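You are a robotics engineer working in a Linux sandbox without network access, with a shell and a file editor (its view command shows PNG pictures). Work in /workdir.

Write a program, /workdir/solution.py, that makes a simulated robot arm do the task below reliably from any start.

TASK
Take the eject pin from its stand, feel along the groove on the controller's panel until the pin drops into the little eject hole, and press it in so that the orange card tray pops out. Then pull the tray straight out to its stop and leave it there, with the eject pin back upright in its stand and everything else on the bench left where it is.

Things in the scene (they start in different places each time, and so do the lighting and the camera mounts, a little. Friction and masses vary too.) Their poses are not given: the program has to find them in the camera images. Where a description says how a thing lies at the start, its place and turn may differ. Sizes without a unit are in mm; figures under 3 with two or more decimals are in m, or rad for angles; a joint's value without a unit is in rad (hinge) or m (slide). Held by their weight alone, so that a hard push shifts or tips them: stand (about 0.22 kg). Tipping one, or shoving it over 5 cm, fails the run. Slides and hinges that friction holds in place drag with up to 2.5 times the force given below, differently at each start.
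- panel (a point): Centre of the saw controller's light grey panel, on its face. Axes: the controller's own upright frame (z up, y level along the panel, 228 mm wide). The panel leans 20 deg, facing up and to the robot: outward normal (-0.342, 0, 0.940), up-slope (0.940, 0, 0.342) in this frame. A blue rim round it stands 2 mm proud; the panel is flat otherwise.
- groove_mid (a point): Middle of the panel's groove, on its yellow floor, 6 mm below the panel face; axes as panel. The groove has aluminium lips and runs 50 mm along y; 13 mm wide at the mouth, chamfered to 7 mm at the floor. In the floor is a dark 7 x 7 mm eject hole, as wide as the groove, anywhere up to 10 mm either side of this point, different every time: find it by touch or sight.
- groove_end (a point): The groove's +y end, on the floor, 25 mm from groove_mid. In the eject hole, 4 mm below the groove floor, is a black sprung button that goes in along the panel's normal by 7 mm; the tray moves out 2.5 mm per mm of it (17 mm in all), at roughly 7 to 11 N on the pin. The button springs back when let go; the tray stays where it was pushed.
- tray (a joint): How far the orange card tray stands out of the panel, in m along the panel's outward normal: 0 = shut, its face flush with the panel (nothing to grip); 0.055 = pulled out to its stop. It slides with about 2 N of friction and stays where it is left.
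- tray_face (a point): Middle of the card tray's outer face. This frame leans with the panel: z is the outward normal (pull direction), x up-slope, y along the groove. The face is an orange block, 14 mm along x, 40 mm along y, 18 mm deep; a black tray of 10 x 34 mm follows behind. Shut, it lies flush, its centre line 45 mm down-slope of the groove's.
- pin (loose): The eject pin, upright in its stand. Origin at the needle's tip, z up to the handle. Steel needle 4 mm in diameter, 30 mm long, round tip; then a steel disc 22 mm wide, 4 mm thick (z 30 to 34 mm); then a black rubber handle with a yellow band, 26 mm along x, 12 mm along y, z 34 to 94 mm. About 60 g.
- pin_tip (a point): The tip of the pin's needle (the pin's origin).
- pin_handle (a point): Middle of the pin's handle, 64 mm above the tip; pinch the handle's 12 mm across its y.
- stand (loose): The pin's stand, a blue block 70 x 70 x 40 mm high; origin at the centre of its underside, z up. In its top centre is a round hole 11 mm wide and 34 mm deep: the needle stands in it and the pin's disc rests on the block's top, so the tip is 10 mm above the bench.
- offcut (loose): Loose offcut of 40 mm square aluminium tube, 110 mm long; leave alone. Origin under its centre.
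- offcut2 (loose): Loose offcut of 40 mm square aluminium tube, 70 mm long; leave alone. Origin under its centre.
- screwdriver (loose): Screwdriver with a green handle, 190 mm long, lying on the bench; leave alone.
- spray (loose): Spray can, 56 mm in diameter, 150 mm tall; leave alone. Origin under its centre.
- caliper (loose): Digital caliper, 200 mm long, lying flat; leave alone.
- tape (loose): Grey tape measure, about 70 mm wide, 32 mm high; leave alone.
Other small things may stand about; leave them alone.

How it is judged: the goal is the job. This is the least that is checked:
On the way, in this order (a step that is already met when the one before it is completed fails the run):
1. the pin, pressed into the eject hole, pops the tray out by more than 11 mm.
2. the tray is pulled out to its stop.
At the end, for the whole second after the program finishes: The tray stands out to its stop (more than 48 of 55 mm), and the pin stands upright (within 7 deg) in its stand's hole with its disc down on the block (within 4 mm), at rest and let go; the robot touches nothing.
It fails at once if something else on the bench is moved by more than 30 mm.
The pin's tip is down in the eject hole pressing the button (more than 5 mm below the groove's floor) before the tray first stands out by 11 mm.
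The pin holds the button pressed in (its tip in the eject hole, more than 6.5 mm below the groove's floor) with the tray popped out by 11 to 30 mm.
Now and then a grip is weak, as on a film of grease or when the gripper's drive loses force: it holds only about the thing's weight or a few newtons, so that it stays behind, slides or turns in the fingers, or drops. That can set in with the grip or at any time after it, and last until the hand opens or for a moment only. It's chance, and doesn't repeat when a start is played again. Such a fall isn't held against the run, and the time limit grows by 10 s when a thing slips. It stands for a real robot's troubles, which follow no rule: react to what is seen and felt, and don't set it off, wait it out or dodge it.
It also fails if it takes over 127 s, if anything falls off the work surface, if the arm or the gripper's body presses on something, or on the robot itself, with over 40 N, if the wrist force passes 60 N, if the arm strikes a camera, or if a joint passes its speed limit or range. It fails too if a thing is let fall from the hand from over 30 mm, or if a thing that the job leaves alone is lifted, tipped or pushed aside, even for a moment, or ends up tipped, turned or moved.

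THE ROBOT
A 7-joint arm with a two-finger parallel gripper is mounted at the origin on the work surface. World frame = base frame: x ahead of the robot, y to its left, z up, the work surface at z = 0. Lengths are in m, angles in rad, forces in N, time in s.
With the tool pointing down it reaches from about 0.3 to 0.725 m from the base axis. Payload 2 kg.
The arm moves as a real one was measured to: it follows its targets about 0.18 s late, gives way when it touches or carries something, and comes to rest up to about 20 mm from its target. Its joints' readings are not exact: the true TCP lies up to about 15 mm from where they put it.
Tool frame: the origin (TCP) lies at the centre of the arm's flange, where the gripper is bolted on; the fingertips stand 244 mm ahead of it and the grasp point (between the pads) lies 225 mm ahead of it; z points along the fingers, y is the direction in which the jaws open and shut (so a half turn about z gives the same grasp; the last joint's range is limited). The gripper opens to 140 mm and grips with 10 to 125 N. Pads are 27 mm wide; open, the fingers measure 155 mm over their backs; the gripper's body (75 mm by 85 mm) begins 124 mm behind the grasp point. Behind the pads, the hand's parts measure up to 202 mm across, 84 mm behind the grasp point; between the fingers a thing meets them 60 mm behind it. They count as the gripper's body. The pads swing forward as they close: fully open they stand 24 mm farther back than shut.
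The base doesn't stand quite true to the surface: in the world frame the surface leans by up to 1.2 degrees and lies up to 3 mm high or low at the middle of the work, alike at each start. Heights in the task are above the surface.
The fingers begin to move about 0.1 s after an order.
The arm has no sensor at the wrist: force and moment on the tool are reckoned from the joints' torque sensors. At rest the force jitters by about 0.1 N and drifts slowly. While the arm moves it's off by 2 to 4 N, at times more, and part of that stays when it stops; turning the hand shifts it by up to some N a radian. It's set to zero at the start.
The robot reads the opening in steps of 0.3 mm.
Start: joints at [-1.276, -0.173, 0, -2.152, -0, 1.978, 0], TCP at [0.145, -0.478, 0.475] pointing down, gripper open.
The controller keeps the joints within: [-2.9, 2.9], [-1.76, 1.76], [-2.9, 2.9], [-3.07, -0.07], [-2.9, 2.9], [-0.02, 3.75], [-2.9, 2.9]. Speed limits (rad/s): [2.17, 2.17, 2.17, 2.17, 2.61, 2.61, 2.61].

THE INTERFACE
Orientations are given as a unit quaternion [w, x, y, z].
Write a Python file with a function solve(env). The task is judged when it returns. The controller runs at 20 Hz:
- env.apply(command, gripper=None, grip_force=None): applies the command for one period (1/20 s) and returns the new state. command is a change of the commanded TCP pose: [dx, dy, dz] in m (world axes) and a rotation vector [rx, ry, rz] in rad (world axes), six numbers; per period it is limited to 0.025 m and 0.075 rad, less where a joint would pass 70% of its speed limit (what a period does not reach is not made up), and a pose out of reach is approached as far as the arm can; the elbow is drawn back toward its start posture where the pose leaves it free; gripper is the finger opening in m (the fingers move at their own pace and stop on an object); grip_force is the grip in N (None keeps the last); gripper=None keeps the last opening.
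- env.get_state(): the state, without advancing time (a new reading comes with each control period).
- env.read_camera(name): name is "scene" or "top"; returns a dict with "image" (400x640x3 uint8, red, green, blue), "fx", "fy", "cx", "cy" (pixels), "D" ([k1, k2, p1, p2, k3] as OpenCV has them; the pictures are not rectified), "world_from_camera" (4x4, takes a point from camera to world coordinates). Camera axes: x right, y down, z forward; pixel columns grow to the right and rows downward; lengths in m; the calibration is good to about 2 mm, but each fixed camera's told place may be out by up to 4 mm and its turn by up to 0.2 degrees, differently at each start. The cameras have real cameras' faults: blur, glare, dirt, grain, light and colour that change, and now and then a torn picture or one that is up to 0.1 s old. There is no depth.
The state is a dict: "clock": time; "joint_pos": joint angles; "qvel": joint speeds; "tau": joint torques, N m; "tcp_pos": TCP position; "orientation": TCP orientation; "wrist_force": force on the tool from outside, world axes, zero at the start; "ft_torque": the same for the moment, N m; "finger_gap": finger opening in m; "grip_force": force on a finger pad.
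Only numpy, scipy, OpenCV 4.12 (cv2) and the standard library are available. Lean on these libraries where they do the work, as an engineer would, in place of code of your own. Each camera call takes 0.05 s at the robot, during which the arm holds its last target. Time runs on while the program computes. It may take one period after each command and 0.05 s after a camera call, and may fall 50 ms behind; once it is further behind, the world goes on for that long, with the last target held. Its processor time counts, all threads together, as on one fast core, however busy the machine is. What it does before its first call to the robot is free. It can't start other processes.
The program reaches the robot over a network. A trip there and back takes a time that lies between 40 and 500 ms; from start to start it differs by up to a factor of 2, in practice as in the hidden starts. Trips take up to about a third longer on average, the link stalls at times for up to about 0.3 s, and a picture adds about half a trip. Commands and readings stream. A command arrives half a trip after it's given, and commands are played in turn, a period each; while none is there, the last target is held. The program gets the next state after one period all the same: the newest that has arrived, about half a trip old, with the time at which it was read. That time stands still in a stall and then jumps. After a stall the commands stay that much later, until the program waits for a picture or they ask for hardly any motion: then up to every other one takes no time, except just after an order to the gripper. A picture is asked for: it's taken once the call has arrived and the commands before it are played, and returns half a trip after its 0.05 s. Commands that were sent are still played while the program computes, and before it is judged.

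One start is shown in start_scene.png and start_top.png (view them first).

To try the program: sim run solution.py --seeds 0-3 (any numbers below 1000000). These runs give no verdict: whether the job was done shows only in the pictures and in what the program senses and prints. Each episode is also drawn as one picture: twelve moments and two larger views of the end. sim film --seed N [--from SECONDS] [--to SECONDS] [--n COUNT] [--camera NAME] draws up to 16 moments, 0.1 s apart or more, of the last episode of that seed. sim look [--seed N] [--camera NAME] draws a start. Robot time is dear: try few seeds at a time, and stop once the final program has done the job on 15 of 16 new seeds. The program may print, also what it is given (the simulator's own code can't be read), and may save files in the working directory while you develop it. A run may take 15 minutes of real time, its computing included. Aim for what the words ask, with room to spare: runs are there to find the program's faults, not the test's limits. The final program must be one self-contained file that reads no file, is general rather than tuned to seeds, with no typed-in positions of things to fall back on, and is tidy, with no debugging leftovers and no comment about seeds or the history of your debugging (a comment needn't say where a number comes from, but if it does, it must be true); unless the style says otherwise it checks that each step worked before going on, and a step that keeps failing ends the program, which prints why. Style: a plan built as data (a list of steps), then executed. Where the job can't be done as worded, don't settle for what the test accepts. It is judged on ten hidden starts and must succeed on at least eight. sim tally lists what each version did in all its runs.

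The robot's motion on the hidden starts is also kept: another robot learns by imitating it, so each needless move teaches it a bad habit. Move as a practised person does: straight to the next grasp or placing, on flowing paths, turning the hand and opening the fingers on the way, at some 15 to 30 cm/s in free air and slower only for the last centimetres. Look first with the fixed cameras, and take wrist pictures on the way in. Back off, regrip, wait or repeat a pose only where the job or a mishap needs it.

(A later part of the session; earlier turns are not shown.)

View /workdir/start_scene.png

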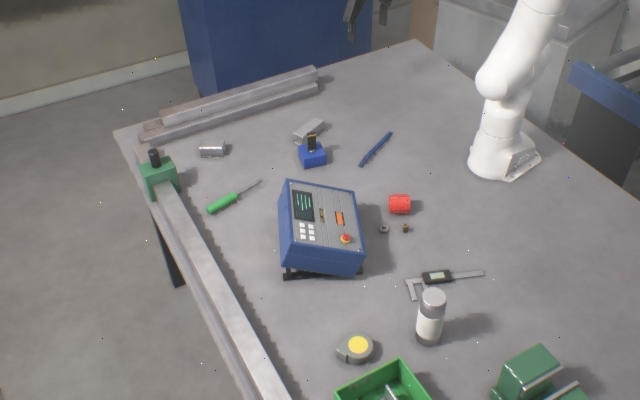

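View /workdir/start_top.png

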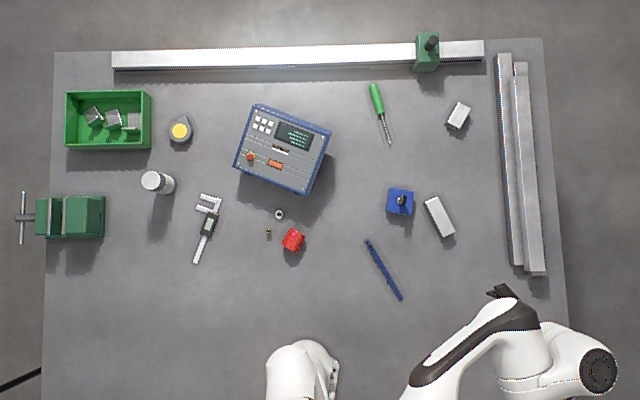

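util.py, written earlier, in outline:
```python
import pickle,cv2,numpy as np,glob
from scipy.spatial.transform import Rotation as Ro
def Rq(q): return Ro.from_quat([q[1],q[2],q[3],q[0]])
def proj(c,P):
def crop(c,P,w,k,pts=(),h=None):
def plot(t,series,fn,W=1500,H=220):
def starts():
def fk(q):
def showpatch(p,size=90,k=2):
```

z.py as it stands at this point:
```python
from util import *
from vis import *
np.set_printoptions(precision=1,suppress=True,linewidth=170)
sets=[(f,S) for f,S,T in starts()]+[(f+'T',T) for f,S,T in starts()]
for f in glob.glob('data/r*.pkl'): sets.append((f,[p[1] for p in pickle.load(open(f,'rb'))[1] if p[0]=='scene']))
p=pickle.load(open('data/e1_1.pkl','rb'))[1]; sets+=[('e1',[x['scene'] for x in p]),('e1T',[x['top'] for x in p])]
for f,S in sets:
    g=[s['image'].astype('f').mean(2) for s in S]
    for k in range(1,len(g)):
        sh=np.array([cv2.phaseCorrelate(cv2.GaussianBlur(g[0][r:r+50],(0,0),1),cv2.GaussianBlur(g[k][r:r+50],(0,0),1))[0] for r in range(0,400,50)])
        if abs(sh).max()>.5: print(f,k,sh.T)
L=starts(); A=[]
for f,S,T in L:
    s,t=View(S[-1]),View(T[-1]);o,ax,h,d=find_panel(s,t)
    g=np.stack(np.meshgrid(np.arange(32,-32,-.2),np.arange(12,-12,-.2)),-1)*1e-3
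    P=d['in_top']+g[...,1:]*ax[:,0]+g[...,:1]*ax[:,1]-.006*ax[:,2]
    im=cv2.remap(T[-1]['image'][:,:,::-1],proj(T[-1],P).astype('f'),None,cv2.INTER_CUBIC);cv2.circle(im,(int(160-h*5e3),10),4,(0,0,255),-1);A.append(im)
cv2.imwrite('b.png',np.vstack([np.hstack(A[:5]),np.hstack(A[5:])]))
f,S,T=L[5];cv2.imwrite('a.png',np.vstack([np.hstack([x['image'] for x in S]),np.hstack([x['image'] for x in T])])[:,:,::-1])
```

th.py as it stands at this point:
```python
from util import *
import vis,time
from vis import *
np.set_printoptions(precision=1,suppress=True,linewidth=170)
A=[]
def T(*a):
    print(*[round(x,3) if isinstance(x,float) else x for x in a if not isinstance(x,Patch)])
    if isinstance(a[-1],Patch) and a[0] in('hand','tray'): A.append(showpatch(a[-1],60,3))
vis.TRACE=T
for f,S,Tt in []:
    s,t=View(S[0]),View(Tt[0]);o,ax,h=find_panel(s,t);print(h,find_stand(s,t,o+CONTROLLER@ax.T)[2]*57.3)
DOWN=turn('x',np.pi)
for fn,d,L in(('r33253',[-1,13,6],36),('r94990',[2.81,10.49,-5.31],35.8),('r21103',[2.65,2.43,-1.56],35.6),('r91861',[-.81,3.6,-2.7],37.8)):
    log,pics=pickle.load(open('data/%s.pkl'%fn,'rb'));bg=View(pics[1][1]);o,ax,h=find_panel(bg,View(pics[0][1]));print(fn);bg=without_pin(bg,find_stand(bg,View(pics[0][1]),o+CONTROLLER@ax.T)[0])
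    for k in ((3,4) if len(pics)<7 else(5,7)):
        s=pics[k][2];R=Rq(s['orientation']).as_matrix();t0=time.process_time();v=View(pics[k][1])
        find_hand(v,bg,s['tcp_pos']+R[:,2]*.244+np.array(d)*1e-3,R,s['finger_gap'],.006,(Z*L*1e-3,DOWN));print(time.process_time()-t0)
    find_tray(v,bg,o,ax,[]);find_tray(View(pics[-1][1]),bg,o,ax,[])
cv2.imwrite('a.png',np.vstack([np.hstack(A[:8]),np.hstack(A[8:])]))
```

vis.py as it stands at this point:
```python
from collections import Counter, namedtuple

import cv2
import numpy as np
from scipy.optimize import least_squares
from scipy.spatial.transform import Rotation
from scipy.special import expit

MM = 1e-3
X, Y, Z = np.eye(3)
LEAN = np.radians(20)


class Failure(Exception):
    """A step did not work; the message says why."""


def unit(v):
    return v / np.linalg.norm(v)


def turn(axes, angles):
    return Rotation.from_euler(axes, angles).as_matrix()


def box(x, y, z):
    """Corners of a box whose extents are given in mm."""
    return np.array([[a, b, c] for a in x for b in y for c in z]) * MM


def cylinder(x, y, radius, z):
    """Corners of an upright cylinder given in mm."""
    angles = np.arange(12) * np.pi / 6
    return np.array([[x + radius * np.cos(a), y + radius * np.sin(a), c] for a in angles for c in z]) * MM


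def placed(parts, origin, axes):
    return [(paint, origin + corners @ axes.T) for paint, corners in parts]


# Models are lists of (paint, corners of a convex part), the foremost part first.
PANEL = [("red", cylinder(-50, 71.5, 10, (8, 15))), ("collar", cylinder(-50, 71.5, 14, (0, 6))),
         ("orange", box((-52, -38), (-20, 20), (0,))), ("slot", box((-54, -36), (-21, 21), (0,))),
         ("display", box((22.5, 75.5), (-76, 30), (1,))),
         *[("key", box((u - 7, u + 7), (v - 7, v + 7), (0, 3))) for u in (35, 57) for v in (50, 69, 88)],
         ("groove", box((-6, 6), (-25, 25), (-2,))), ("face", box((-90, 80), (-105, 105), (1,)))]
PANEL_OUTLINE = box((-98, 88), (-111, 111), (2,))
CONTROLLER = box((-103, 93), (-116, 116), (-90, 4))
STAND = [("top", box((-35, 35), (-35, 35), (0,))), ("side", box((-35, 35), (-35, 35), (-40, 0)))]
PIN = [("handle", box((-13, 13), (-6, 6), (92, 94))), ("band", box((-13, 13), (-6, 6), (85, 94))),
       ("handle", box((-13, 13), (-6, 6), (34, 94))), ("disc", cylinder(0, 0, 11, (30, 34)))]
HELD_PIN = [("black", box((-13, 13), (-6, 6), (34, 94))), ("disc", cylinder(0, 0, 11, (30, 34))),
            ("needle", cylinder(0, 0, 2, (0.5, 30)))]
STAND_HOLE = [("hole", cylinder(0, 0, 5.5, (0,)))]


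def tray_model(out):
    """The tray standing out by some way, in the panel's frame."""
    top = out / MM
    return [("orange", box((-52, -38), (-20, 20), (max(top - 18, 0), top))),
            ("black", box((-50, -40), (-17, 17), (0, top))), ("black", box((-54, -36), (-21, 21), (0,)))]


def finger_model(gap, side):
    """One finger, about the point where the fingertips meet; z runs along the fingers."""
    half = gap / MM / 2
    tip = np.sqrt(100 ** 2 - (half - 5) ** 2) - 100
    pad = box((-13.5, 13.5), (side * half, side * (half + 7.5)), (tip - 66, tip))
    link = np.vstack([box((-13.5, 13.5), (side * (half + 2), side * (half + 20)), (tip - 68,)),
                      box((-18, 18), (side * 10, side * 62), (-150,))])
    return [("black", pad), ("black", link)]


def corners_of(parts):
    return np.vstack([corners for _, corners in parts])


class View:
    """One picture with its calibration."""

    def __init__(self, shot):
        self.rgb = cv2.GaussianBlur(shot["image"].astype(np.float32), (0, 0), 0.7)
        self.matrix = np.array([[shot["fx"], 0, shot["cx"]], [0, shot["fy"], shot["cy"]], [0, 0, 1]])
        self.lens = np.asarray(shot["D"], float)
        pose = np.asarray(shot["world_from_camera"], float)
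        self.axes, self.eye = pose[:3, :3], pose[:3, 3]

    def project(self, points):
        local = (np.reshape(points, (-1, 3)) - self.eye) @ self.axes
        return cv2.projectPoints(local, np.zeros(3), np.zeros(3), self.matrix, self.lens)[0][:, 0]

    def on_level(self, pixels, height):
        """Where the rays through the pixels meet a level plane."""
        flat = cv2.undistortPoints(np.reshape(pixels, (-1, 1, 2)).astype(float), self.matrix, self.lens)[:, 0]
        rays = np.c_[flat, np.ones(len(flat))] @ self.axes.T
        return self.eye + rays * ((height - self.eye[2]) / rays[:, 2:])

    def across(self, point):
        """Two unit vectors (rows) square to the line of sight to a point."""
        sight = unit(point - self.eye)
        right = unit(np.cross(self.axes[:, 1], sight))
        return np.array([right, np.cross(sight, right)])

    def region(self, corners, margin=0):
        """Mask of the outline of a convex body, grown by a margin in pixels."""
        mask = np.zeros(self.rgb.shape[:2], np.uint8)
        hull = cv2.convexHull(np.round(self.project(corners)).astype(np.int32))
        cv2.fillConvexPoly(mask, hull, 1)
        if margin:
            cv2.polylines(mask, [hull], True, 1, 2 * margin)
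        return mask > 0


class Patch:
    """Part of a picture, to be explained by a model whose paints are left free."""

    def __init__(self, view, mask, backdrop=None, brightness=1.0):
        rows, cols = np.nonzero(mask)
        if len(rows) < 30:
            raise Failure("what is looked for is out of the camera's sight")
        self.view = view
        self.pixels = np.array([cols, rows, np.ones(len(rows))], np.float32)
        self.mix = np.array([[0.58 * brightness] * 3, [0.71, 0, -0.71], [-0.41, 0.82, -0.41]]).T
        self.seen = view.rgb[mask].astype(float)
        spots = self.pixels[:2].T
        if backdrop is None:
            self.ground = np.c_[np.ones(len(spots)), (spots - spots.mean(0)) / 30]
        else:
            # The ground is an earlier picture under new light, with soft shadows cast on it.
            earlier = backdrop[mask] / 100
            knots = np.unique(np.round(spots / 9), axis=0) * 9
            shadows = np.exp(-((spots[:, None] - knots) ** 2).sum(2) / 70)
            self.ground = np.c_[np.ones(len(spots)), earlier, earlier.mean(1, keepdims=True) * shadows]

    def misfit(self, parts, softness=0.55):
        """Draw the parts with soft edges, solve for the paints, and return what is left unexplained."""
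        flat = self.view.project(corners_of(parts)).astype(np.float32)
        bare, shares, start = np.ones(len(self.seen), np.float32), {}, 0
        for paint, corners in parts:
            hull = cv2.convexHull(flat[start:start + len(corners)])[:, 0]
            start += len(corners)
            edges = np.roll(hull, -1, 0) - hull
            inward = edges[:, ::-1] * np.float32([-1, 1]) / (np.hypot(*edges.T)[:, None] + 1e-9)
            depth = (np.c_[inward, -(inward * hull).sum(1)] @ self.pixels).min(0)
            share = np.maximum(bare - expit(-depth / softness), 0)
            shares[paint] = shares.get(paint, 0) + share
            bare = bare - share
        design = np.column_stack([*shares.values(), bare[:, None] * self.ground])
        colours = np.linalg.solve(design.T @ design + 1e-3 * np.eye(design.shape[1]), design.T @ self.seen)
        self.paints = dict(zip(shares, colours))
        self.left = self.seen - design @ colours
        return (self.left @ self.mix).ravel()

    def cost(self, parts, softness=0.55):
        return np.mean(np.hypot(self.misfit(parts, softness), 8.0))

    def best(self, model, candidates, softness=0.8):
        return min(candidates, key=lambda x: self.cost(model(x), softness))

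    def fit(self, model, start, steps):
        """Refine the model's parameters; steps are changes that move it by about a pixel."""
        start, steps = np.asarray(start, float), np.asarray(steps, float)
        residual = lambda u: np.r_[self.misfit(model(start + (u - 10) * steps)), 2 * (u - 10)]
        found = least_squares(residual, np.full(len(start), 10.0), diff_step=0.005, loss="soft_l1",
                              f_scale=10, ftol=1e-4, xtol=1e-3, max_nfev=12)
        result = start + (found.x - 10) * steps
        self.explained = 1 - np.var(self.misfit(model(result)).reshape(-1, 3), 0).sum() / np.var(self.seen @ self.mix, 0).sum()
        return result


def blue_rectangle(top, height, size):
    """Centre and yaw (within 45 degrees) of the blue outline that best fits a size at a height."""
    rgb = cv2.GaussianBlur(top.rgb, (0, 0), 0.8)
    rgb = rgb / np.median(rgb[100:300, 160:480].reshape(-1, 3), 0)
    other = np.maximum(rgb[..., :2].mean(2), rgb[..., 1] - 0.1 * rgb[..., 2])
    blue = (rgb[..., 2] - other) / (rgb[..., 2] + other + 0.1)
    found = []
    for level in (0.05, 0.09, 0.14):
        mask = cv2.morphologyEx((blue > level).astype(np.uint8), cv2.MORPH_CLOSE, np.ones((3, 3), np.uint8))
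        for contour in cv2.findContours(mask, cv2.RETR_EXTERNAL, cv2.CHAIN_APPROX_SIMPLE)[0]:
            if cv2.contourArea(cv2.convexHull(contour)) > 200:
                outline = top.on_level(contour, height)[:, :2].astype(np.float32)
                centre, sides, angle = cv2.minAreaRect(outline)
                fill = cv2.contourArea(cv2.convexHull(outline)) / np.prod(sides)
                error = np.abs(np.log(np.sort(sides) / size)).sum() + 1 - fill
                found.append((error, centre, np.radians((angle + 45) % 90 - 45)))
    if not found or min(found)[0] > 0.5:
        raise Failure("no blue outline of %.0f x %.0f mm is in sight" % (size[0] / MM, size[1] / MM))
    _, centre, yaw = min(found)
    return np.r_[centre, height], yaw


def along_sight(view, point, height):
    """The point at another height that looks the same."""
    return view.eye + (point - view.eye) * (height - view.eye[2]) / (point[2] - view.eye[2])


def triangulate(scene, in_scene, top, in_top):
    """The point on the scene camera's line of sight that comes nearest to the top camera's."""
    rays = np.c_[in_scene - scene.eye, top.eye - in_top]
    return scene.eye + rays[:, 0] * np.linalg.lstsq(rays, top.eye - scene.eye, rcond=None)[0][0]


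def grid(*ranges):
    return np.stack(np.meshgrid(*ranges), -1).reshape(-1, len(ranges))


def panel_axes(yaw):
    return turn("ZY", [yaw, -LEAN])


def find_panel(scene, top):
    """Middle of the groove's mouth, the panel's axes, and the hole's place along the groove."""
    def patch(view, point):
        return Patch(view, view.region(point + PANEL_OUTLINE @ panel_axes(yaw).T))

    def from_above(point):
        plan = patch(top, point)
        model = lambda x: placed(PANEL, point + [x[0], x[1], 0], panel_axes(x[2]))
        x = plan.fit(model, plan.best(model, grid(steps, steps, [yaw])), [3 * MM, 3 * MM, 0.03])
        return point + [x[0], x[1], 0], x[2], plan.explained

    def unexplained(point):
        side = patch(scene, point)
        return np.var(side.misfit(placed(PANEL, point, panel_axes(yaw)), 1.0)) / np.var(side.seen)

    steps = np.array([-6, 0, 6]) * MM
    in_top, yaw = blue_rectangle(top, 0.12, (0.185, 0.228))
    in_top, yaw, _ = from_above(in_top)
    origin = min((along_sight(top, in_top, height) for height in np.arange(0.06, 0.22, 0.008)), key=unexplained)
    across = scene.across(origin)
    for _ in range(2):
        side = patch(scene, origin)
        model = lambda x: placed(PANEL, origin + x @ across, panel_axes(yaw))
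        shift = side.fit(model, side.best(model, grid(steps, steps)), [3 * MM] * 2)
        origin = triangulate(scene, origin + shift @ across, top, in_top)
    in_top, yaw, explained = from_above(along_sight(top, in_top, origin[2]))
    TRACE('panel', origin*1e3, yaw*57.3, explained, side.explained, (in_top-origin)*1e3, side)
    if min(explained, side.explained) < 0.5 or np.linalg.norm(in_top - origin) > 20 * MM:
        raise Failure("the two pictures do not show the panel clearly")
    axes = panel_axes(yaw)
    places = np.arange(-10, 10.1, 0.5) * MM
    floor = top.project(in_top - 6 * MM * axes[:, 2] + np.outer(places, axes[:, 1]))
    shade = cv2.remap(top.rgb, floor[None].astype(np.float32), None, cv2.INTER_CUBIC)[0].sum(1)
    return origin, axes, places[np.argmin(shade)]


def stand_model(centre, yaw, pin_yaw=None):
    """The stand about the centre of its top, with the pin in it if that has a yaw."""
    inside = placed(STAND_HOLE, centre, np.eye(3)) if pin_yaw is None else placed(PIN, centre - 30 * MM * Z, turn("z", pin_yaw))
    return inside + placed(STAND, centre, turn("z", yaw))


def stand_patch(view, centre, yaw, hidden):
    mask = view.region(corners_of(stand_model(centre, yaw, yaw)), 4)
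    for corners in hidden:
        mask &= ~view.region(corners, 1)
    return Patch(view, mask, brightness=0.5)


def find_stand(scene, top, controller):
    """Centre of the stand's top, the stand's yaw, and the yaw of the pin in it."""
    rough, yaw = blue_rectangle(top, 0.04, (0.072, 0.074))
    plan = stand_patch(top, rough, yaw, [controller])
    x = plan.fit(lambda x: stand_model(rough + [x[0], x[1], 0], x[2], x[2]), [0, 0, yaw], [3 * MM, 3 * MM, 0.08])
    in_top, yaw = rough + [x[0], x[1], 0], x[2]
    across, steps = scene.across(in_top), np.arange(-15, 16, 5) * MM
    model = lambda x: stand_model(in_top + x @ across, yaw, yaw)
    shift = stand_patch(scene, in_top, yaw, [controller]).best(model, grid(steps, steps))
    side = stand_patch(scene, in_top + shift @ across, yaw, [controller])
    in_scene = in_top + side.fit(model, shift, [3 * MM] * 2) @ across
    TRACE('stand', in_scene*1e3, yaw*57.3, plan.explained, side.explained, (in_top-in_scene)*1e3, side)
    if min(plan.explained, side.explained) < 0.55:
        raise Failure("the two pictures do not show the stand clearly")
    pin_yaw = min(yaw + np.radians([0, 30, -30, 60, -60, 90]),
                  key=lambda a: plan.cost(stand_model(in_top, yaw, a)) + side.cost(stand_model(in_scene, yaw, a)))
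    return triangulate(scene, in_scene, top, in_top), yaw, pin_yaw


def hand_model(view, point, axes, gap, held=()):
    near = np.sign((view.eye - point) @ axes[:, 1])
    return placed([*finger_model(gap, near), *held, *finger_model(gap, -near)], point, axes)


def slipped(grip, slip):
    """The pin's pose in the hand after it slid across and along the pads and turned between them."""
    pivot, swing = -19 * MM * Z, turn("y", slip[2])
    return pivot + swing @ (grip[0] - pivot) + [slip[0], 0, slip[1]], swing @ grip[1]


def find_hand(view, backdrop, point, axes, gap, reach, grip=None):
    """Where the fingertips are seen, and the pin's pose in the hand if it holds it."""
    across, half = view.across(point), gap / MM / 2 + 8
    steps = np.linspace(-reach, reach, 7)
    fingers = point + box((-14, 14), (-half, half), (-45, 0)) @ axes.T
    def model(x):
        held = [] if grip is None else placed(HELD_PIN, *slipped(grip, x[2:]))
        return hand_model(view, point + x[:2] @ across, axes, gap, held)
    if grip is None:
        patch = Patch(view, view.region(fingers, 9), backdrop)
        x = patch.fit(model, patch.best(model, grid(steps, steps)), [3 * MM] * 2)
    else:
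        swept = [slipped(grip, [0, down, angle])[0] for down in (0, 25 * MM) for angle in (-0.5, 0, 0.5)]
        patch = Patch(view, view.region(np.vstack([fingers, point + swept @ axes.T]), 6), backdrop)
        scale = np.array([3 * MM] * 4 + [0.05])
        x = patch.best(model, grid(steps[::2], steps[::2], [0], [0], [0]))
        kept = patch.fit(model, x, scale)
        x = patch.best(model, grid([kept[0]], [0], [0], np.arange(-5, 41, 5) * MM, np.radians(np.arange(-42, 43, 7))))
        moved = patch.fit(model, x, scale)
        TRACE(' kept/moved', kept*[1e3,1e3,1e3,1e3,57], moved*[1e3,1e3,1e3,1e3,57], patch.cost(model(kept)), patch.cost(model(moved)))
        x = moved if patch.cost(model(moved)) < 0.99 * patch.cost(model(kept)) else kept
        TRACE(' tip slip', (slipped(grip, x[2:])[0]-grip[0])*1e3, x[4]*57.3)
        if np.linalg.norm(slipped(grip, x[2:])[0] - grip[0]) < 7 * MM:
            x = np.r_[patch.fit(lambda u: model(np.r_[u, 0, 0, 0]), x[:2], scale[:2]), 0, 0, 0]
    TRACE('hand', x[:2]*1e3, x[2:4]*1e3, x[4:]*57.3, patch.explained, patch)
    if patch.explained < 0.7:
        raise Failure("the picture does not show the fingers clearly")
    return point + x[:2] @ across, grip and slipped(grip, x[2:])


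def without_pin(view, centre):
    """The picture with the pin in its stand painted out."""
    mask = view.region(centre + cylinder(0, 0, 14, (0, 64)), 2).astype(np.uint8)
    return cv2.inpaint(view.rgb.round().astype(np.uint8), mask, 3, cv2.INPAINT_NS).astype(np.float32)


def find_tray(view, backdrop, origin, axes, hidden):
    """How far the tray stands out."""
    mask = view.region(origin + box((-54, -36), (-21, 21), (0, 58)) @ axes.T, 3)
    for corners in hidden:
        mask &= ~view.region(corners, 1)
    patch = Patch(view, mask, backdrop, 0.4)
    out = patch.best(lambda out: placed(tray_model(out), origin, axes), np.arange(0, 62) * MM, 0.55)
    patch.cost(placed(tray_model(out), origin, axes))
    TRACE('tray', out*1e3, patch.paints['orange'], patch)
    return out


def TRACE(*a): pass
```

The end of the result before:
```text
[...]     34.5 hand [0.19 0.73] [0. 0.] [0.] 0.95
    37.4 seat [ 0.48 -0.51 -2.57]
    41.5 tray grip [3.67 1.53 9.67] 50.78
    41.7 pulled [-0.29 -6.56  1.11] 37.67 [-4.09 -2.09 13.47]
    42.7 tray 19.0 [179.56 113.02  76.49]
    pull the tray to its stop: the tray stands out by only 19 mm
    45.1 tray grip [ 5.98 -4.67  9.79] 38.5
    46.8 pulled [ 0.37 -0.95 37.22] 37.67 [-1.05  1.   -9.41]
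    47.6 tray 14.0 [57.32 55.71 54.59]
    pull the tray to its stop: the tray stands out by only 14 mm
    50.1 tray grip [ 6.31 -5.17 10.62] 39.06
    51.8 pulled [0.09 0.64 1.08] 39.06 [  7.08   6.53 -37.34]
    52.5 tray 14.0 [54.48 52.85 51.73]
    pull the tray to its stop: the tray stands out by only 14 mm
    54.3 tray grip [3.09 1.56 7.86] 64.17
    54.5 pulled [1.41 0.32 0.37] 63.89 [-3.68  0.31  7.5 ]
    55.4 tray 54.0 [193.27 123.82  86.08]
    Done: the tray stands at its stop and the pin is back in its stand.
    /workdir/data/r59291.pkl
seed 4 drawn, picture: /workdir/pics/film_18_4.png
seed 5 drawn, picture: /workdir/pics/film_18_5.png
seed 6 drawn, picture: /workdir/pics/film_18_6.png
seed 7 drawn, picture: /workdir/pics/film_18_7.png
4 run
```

```bash
cd /workdir; cat > z.py <<'E'
from util import *
rows=[]
for fn,ks in(('r91861',[3,4,13,14,15,17,18]),('r20056',[3,4,10,11,12,13,20]),('r25063',[2,3,4,10,17,18,19]),('r59291',[3,4,5,6,10,11,12])):
    log,pics=pickle.load(open('data/%s.pkl'%fn,'rb'))
    rows.append(np.hstack([crop(pics[k][1],pics[k][2]['tcp_pos']+Rq(pics[k][2]['orientation']).apply([0,0,.27]),70,4,h=90) for k in ks]))
cv2.imwrite('b.png',np.vstack(rows))
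E
python3 z.py; python3 - <<'E'
import re
s=open('/workdir/pl.py').read().split('ims=[')[0]; open('/workdir/pl1.py','w').write(s)
E
python3 pl1.py data/r59291.pkl 3 25
```

View /workdir/b.png

View /workdir/a.png

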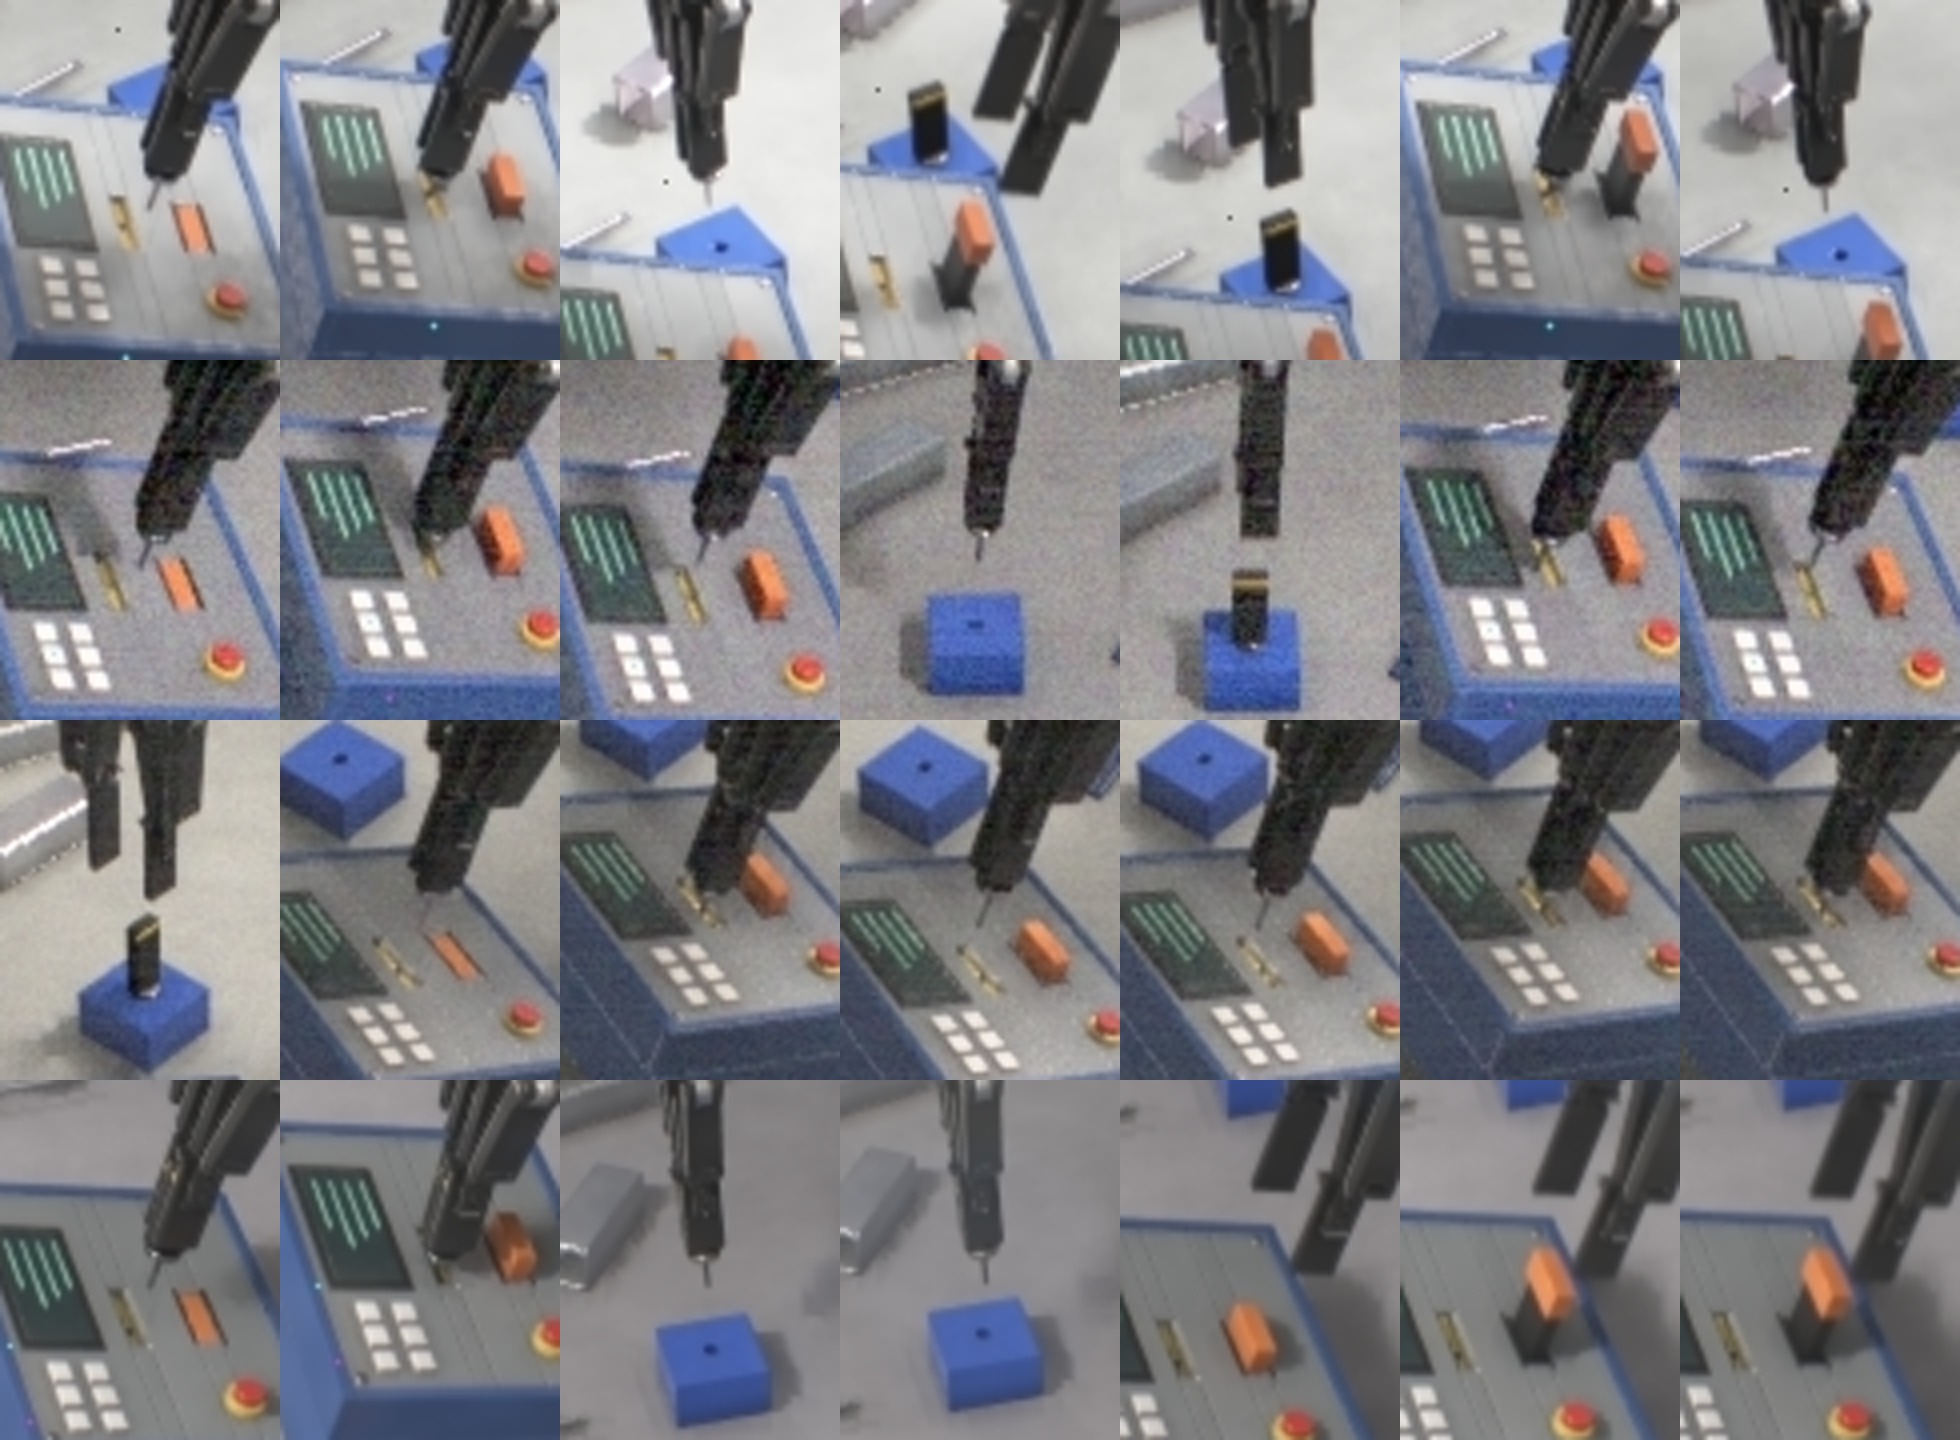

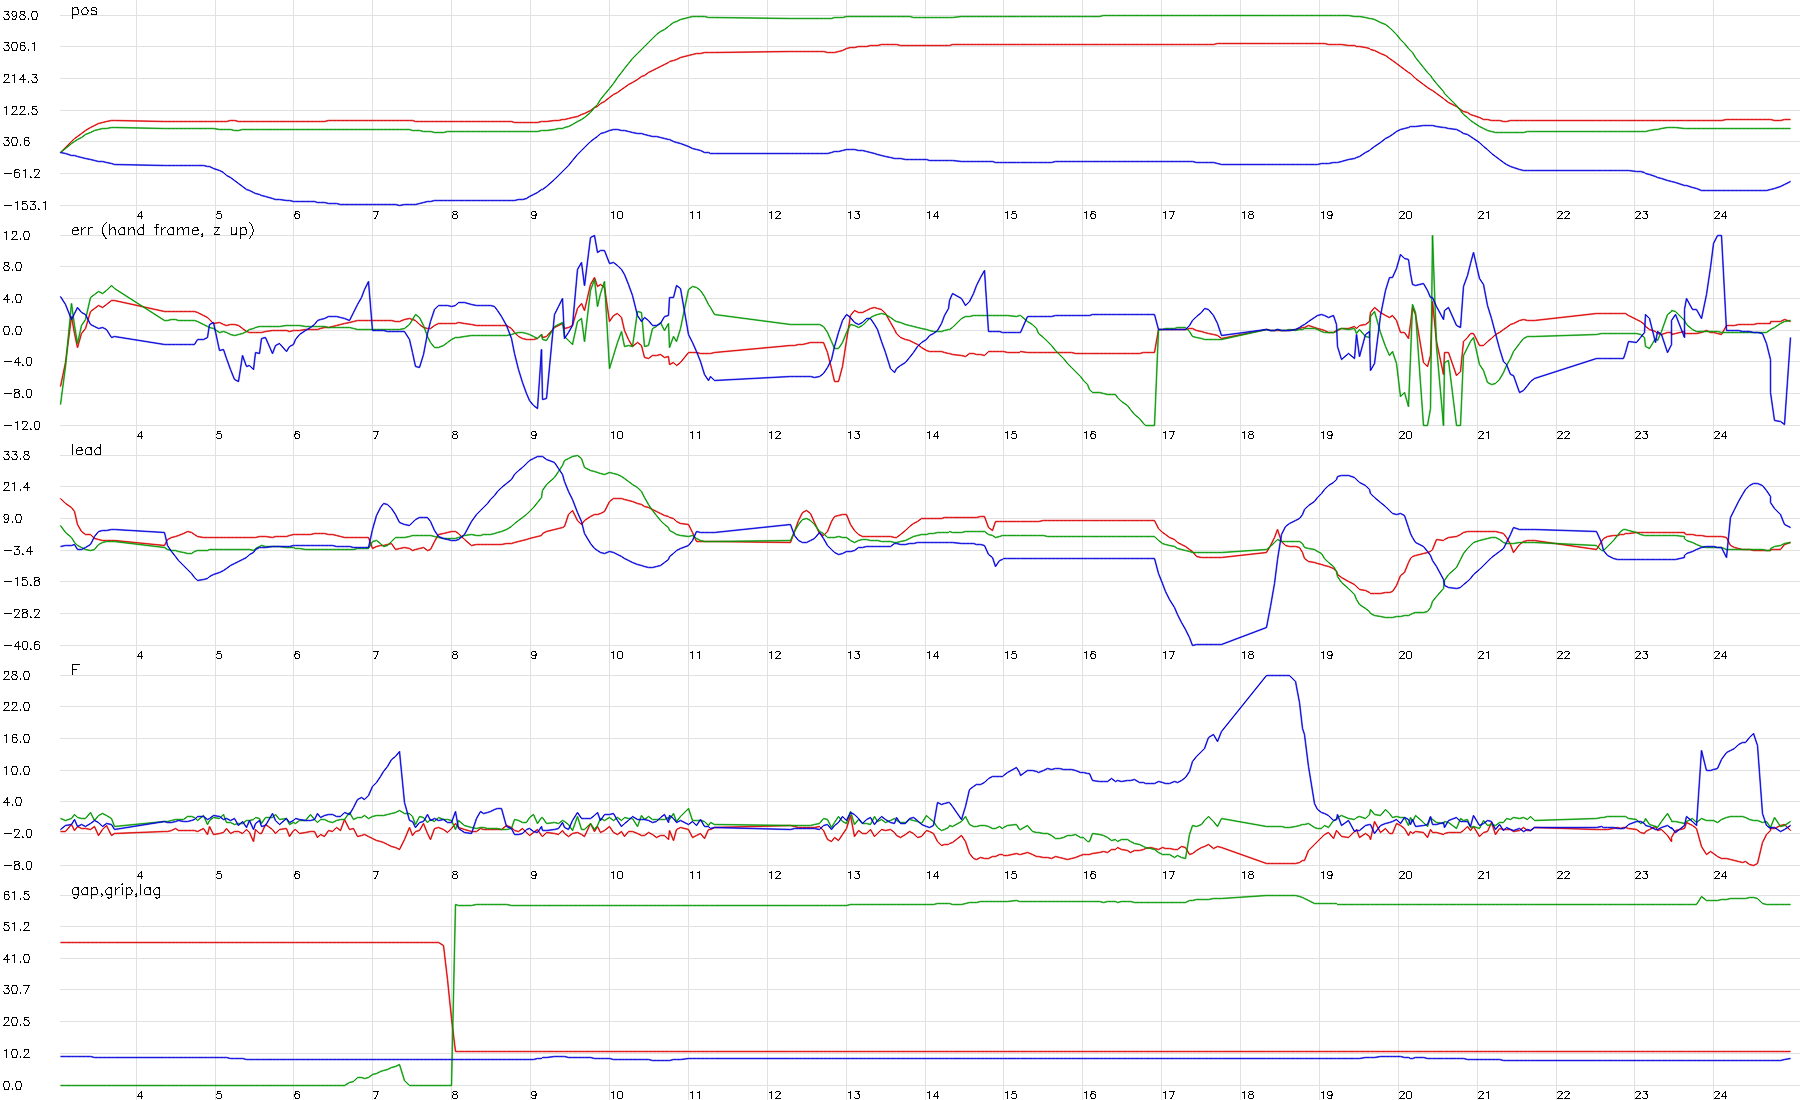

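```bash
cd /workdir; python3 - <<'E'
s=open('vis.py').read()
a=s.index('def find_hand(');b=s.index('def without_pin')
s=s[:a]+'''def hand_patch(view, backdrop, point, axes, gap, more=()):
    half = gap / MM / 2 + 8
    corners = np.vstack([box((-14, 14), (-half, half), (-45, 0)), *more])
    return Patch(view, view.region(point + corners @ axes.T, 6 if more else 9), backdrop)


def find_hand(view, backdrop, point, axes, gap):
    """How far from a point the empty fingers are seen."""
    patch, across = hand_patch(view, backdrop, point, axes, gap), view.across(point)
    model = lambda x: hand_model(view, point + x @ across, axes, gap)
    steps = np.arange(-21, 22, 7) * MM
    shift = patch.fit(model, patch.best(model, grid(steps, steps)), [3 * MM] * 2)
    TRACE('hand', shift*1e3, patch.explained, patch)
    if patch.explained < 0.8:
        raise Failure("the picture does not show the fingers clearly")
    return shift @ across


def find_held_pin(view, backdrop, point, axes, gap, grip):
    """How far from a point the fingers are seen, and the pose of the pin between them.

    A pin that slid down looks much like a hand that stands lower, so the hand is
    let shift only sideways in the picture unless the pin is found where it was.
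    """
    swept = [slipped(grip, [0, down, angle])[0] for down in (0, 25 * MM) for angle in (-0.6, 0, 0.6)]
    patch, across = hand_patch(view, backdrop, point, axes, gap, swept), view.across(point)

    def model(shift, slip):
        return hand_model(view, point + shift @ across, axes, gap, placed(HELD_PIN, *slipped(grip, slip)))

    kept = lambda x: model(x, np.zeros(3))
    moved = lambda x: model(np.array([x[0], 0]), x[1:])
    sideways = patch.best(kept, grid(np.arange(-9, 10, 3) * MM, [0]))[0]
    starts = [np.array([sideways, 0, 0, 0]),
              patch.best(moved, grid([sideways], [0], np.arange(-8, 41, 6) * MM, np.radians(np.arange(-48, 49, 8))))]
    found = min((patch.fit(moved, start, [3 * MM] * 3 + [0.05]) for start in starts), key=lambda x: patch.cost(moved(x)))
    shift = patch.fit(kept, [sideways, 0], [3 * MM] * 2)
    stray = np.linalg.norm(slipped(grip, found[1:])[0] - grip[0])
    gain = 1 - patch.cost(moved(found)) / patch.cost(kept(np.array([shift[0], 0])))
    TRACE('held', shift*1e3, found*[1e3,1e3,1e3,57], (slipped(grip, found[1:])[0] - grip[0])*1e3, gain*100, patch.explained, patch)
    if patch.explained < 0.8:
        raise Failure("the picture does not show the fingers clearly")
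    if stray > 6 * MM and gain > 0.02:
        return found[0] * across[0], slipped(grip, found[1:])
    return np.clip(shift, [-12 * MM, -3 * MM], [12 * MM, 3 * MM]) @ across, grip


'''+s[b:]
a=s.index('def find_tray(');b=s.index('def TRACE')
s=s[:a]+'''def find_tray(view, origin, axes, hidden):
    """How far the tray stands out, from where the picture is orange."""
    mask = view.region(origin + tray_face(0, TRAY_STOP) @ axes.T, 4)
    for corners in hidden:
        mask &= ~view.region(corners)
    red, green, blue = np.moveaxis(view.rgb, 2, 0)
    orange = np.clip(np.minimum(red - green, 2 * (green - blue)) / (red + 20) - 0.08, 0, 0.17) * 1000
    patch = Patch(view, mask, picture=np.dstack([orange] * 3))
    model = lambda out: [("orange", origin + tray_face(max(out - 18 * MM, 0), out) @ axes.T)]
    out = patch.best(model, np.arange(0, 62) * MM, 0.55)
    patch.cost(model(out))
    TRACE('tray', out*1e3, patch.paints['orange'][0], patch)
    if patch.paints["orange"][0] < 50:
        raise Failure("the picture does not show the tray")
    return out


'''+s[b:]
a=s.index('def tray_model(');b=s.index('def finger_model')
s=s[:a]+'''def tray_face(inner, outer):
    """The orange block between two heights over the panel."""
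    return box((-52, -38), (-20, 20), (inner / MM, outer / MM))


'''+s[b:]
s=s.replace("LEAN = np.radians(20)\n","LEAN = np.radians(20)\nFLOOR, TRAY_STOP = -6 * MM, 55 * MM\n")
s=s.replace("backdrop=None, brightness=1.0):","backdrop=None, brightness=1.0, picture=None):").replace("self.seen = view.rgb[mask]","self.seen = (view.rgb if picture is None else picture)[mask]")
open('vis.py','w').write(s)
E
cat > th.py <<'E'
from util import *
import vis,time
from vis import *
np.set_printoptions(precision=1,suppress=True,linewidth=170)
A=[]
def T(*a):
    if a[0] in('panel','stand'):return
    if a[0]=='tray': print('[%d %d]'%a[1:3],end=' '); return
    print('\n',*[round(x,3) if isinstance(x,float) else x for x in a if not isinstance(x,Patch)],end=' ')
    if isinstance(a[-1],Patch) and a[0] in('held',): A.append(showpatch(a[-1],60,3))
vis.TRACE=T
DOWN=turn('x',np.pi)
for fn,d,L in(('r33253',[-1,13,6],36),('r94990',[2.81,10.49,-5.31],35.8),('r21103',[2.65,2.43,-1.56],35.6),('r91861',[-.46,3.5,-2.4],43.6),('r20056',[6.6,4.9,4],43.5),('r25063',[4.9,-2.1,-4.4],43.4),('r59291',[-.5,8,1.9],43)):
    log,pics=pickle.load(open('data/%s.pkl'%fn,'rb'));bg=View(pics[1][1]);o,ax,h=find_panel(bg,View(pics[0][1]));print('\n',fn)
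    bg=without_pin(bg,find_stand(bg,View(pics[0][1]),o+CONTROLLER@ax.T)[0]);n=0
    for k in range(2,len(pics)):
        s=pics[k][2];R=Rq(s['orientation']).as_matrix();v=View(pics[k][1]);p=s['tcp_pos']+R[:,2]*.244+np.array(d)*1e-3
        if s['finger_gap']<.02 and abs((p-o)@ax[:,2]-.027)>.015 and n<5: find_held_pin(v,bg,p,R,s['finger_gap'],(Z*L*1e-3,DOWN));n+=1
        find_tray(v,o,ax,[c for _,c in hand_model(v,p,R,s['finger_gap'])])
A+=[A[0]*0]*10
cv2.imwrite('a.png',np.vstack([np.hstack(A[i:i+10]) for i in(0,10,20)]))
E
OMP_NUM_THREADS=1 OPENBLAS_NUM_THREADS=1 python3 th.py
```

```text

 r33253
[2 176] 
 held [ 6.4 -2.8] [ 5.2 -1.4 -4.9 -4.2] [-5.4  0.  -5. ] 5.689 0.967 [2 185] [10 177] [53 168] 
 r94990
[2 190] [2 189] 
 held [ 2.8 -1.7] [ 2.1 -0.6  0.3 -0.7] [-1.2  0.   0.3] 0.792 0.984 [3 183] 
 held [ 2.8 -2.1] [ 1.9 -0.1 -1.2 -0.4] [-0.5  0.  -1.2] 1.091 0.983 [3 181] 
 held [0.3 2.3] [ 0.2 -0.5  5.  -1.4] [-1.8  0.   4.9] 1.129 0.976 [18 184] 
 held [0.2 2.3] [ 0.  -0.5  8.3 -1.4] [-1.8  0.   8.3] 1.183 0.974 [18 185] [54 184] 
 r21103
[2 193] [2 193] 
 held [2.7 0.2] [ 2.7  1.2 -0.7 -4.1] [-2.7  0.  -0.9] 0.184 0.987 [2 192] 
 held [2.7 0.2] [ 2.5  0.7 -0.4 -2.5] [-1.7  0.  -0.5] 0.17 0.984 [2 191] [18 190] [18 189] [51 179] 
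 r91861
[1 167] 
 held [ 4.1 -1.6] [ 3.  -1.3 -1.5 -2.2] [-3.7  0.  -1.6] 5.762 0.976 [1 174] [21 136] [21 135] [21 135] [21 134] [21 135] [21 136] 
 held [ 3.4 -3. ] [ 1.9 -2.3 -3.4 -0.8] [-3.1  0.  -3.4] 7.624 0.97 [20 141] [21 134] [21 133] [20 140] [57 125] [57 117] 
 held [ 3.7 -0.4] [ 3.3 -0.4 -0.3 -0.8] [-1.2  0.  -0.3] 0.45 0.976 [58 108] [58 101] [57 115] 
 r20056
[1 180] 
 held [ 6.3 -0.1] [ 5.9  0.4 -0.3 -2.8] [-2.6  0.  -0.4] 1.102 0.969 [3 176] [21 153] [20 149] [20 162] [19 164] [20 169] [20 158] 
 held [ 6.1 -1.9] [ 5.1  0.2 -2.3 -2.1] [-2.2  0.  -2.4] 2.731 0.951 [20 167] 
 held [ 0.5 -1. ] [ 0.3 -0.6 -1.7 -0.5] [-1.2  0.  -1.7] 0.914 0.972 [21 157] [20 172] 
 held [6.2 0.1] [6.5 0.3 2.9 0.7] [1.1 0.  2.8] 0.463 0.963 [20 158] [20 161] [20 164] [20 166] [20 166] [21 154] [20 164] 
 held [4.4 0.1] [ 4.7  1.3  1.4 -0.8] [0.4 0.  1.4] 0.709 0.955 [21 161] [20 160] [20 172] [20 167] [20 169] [21 158] [19 172] 
 r25063
[3 171] 
 held [ 4.3 -0.8] [ 3.9 -2.2 -1.2 -1.1] [-3.3  0.  -1.2] 1.198 0.973 [3 179] [20 162] [21 156] [21 164] [20 165] [20 165] [20 162] 
 held [ 5.5 -6.2] [ 3.  -1.9 -4.4 -3.4] [-5.7  0.  -4.6] 8.521 0.964 [20 173] [20 164] [21 162] [21 158] [20 168] [21 164] [21 158] 
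 held [ 4.4 -1.5] [ 3.4 -3.5 -2.1 -1.1] [-4.7  0.  -2.1] 3.636 0.959 [20 171] [20 159] [20 159] [20 169] [20 161] [20 164] [20 162] 
 r59291
[3 186] 
 held [ 5.7 -1.6] [ 4.9 -0.3 -2.6  0.4] [ 0.1  0.  -2.6] 1.103 0.957 [3 183] [17 172] 
 held [ 0.1 -0.6] [ 0.1 -1.1 -0.   1.7] [ 0.8  0.  -0.1] 0.128 0.973 [19 184] 
 held [-0.8 -2.3] [-0.6 -1.1 -2.8  2. ] [ 1.1  0.  -2.9] 0.814 0.974 [19 184] 
 held [-0.6 -1.8] [-0.5 -1.2 -4.   2.1] [ 1.1  0.  -4. ] 0.737 0.97 [19 185] 
 held [-0.7 -2.5] [-0.5 -1.2 -4.3  2. ] [ 1.   0.  -4.3] 0.913 0.975 [19 185] [19 184] [19 184] [52 176] [51 176] [52 176]
```

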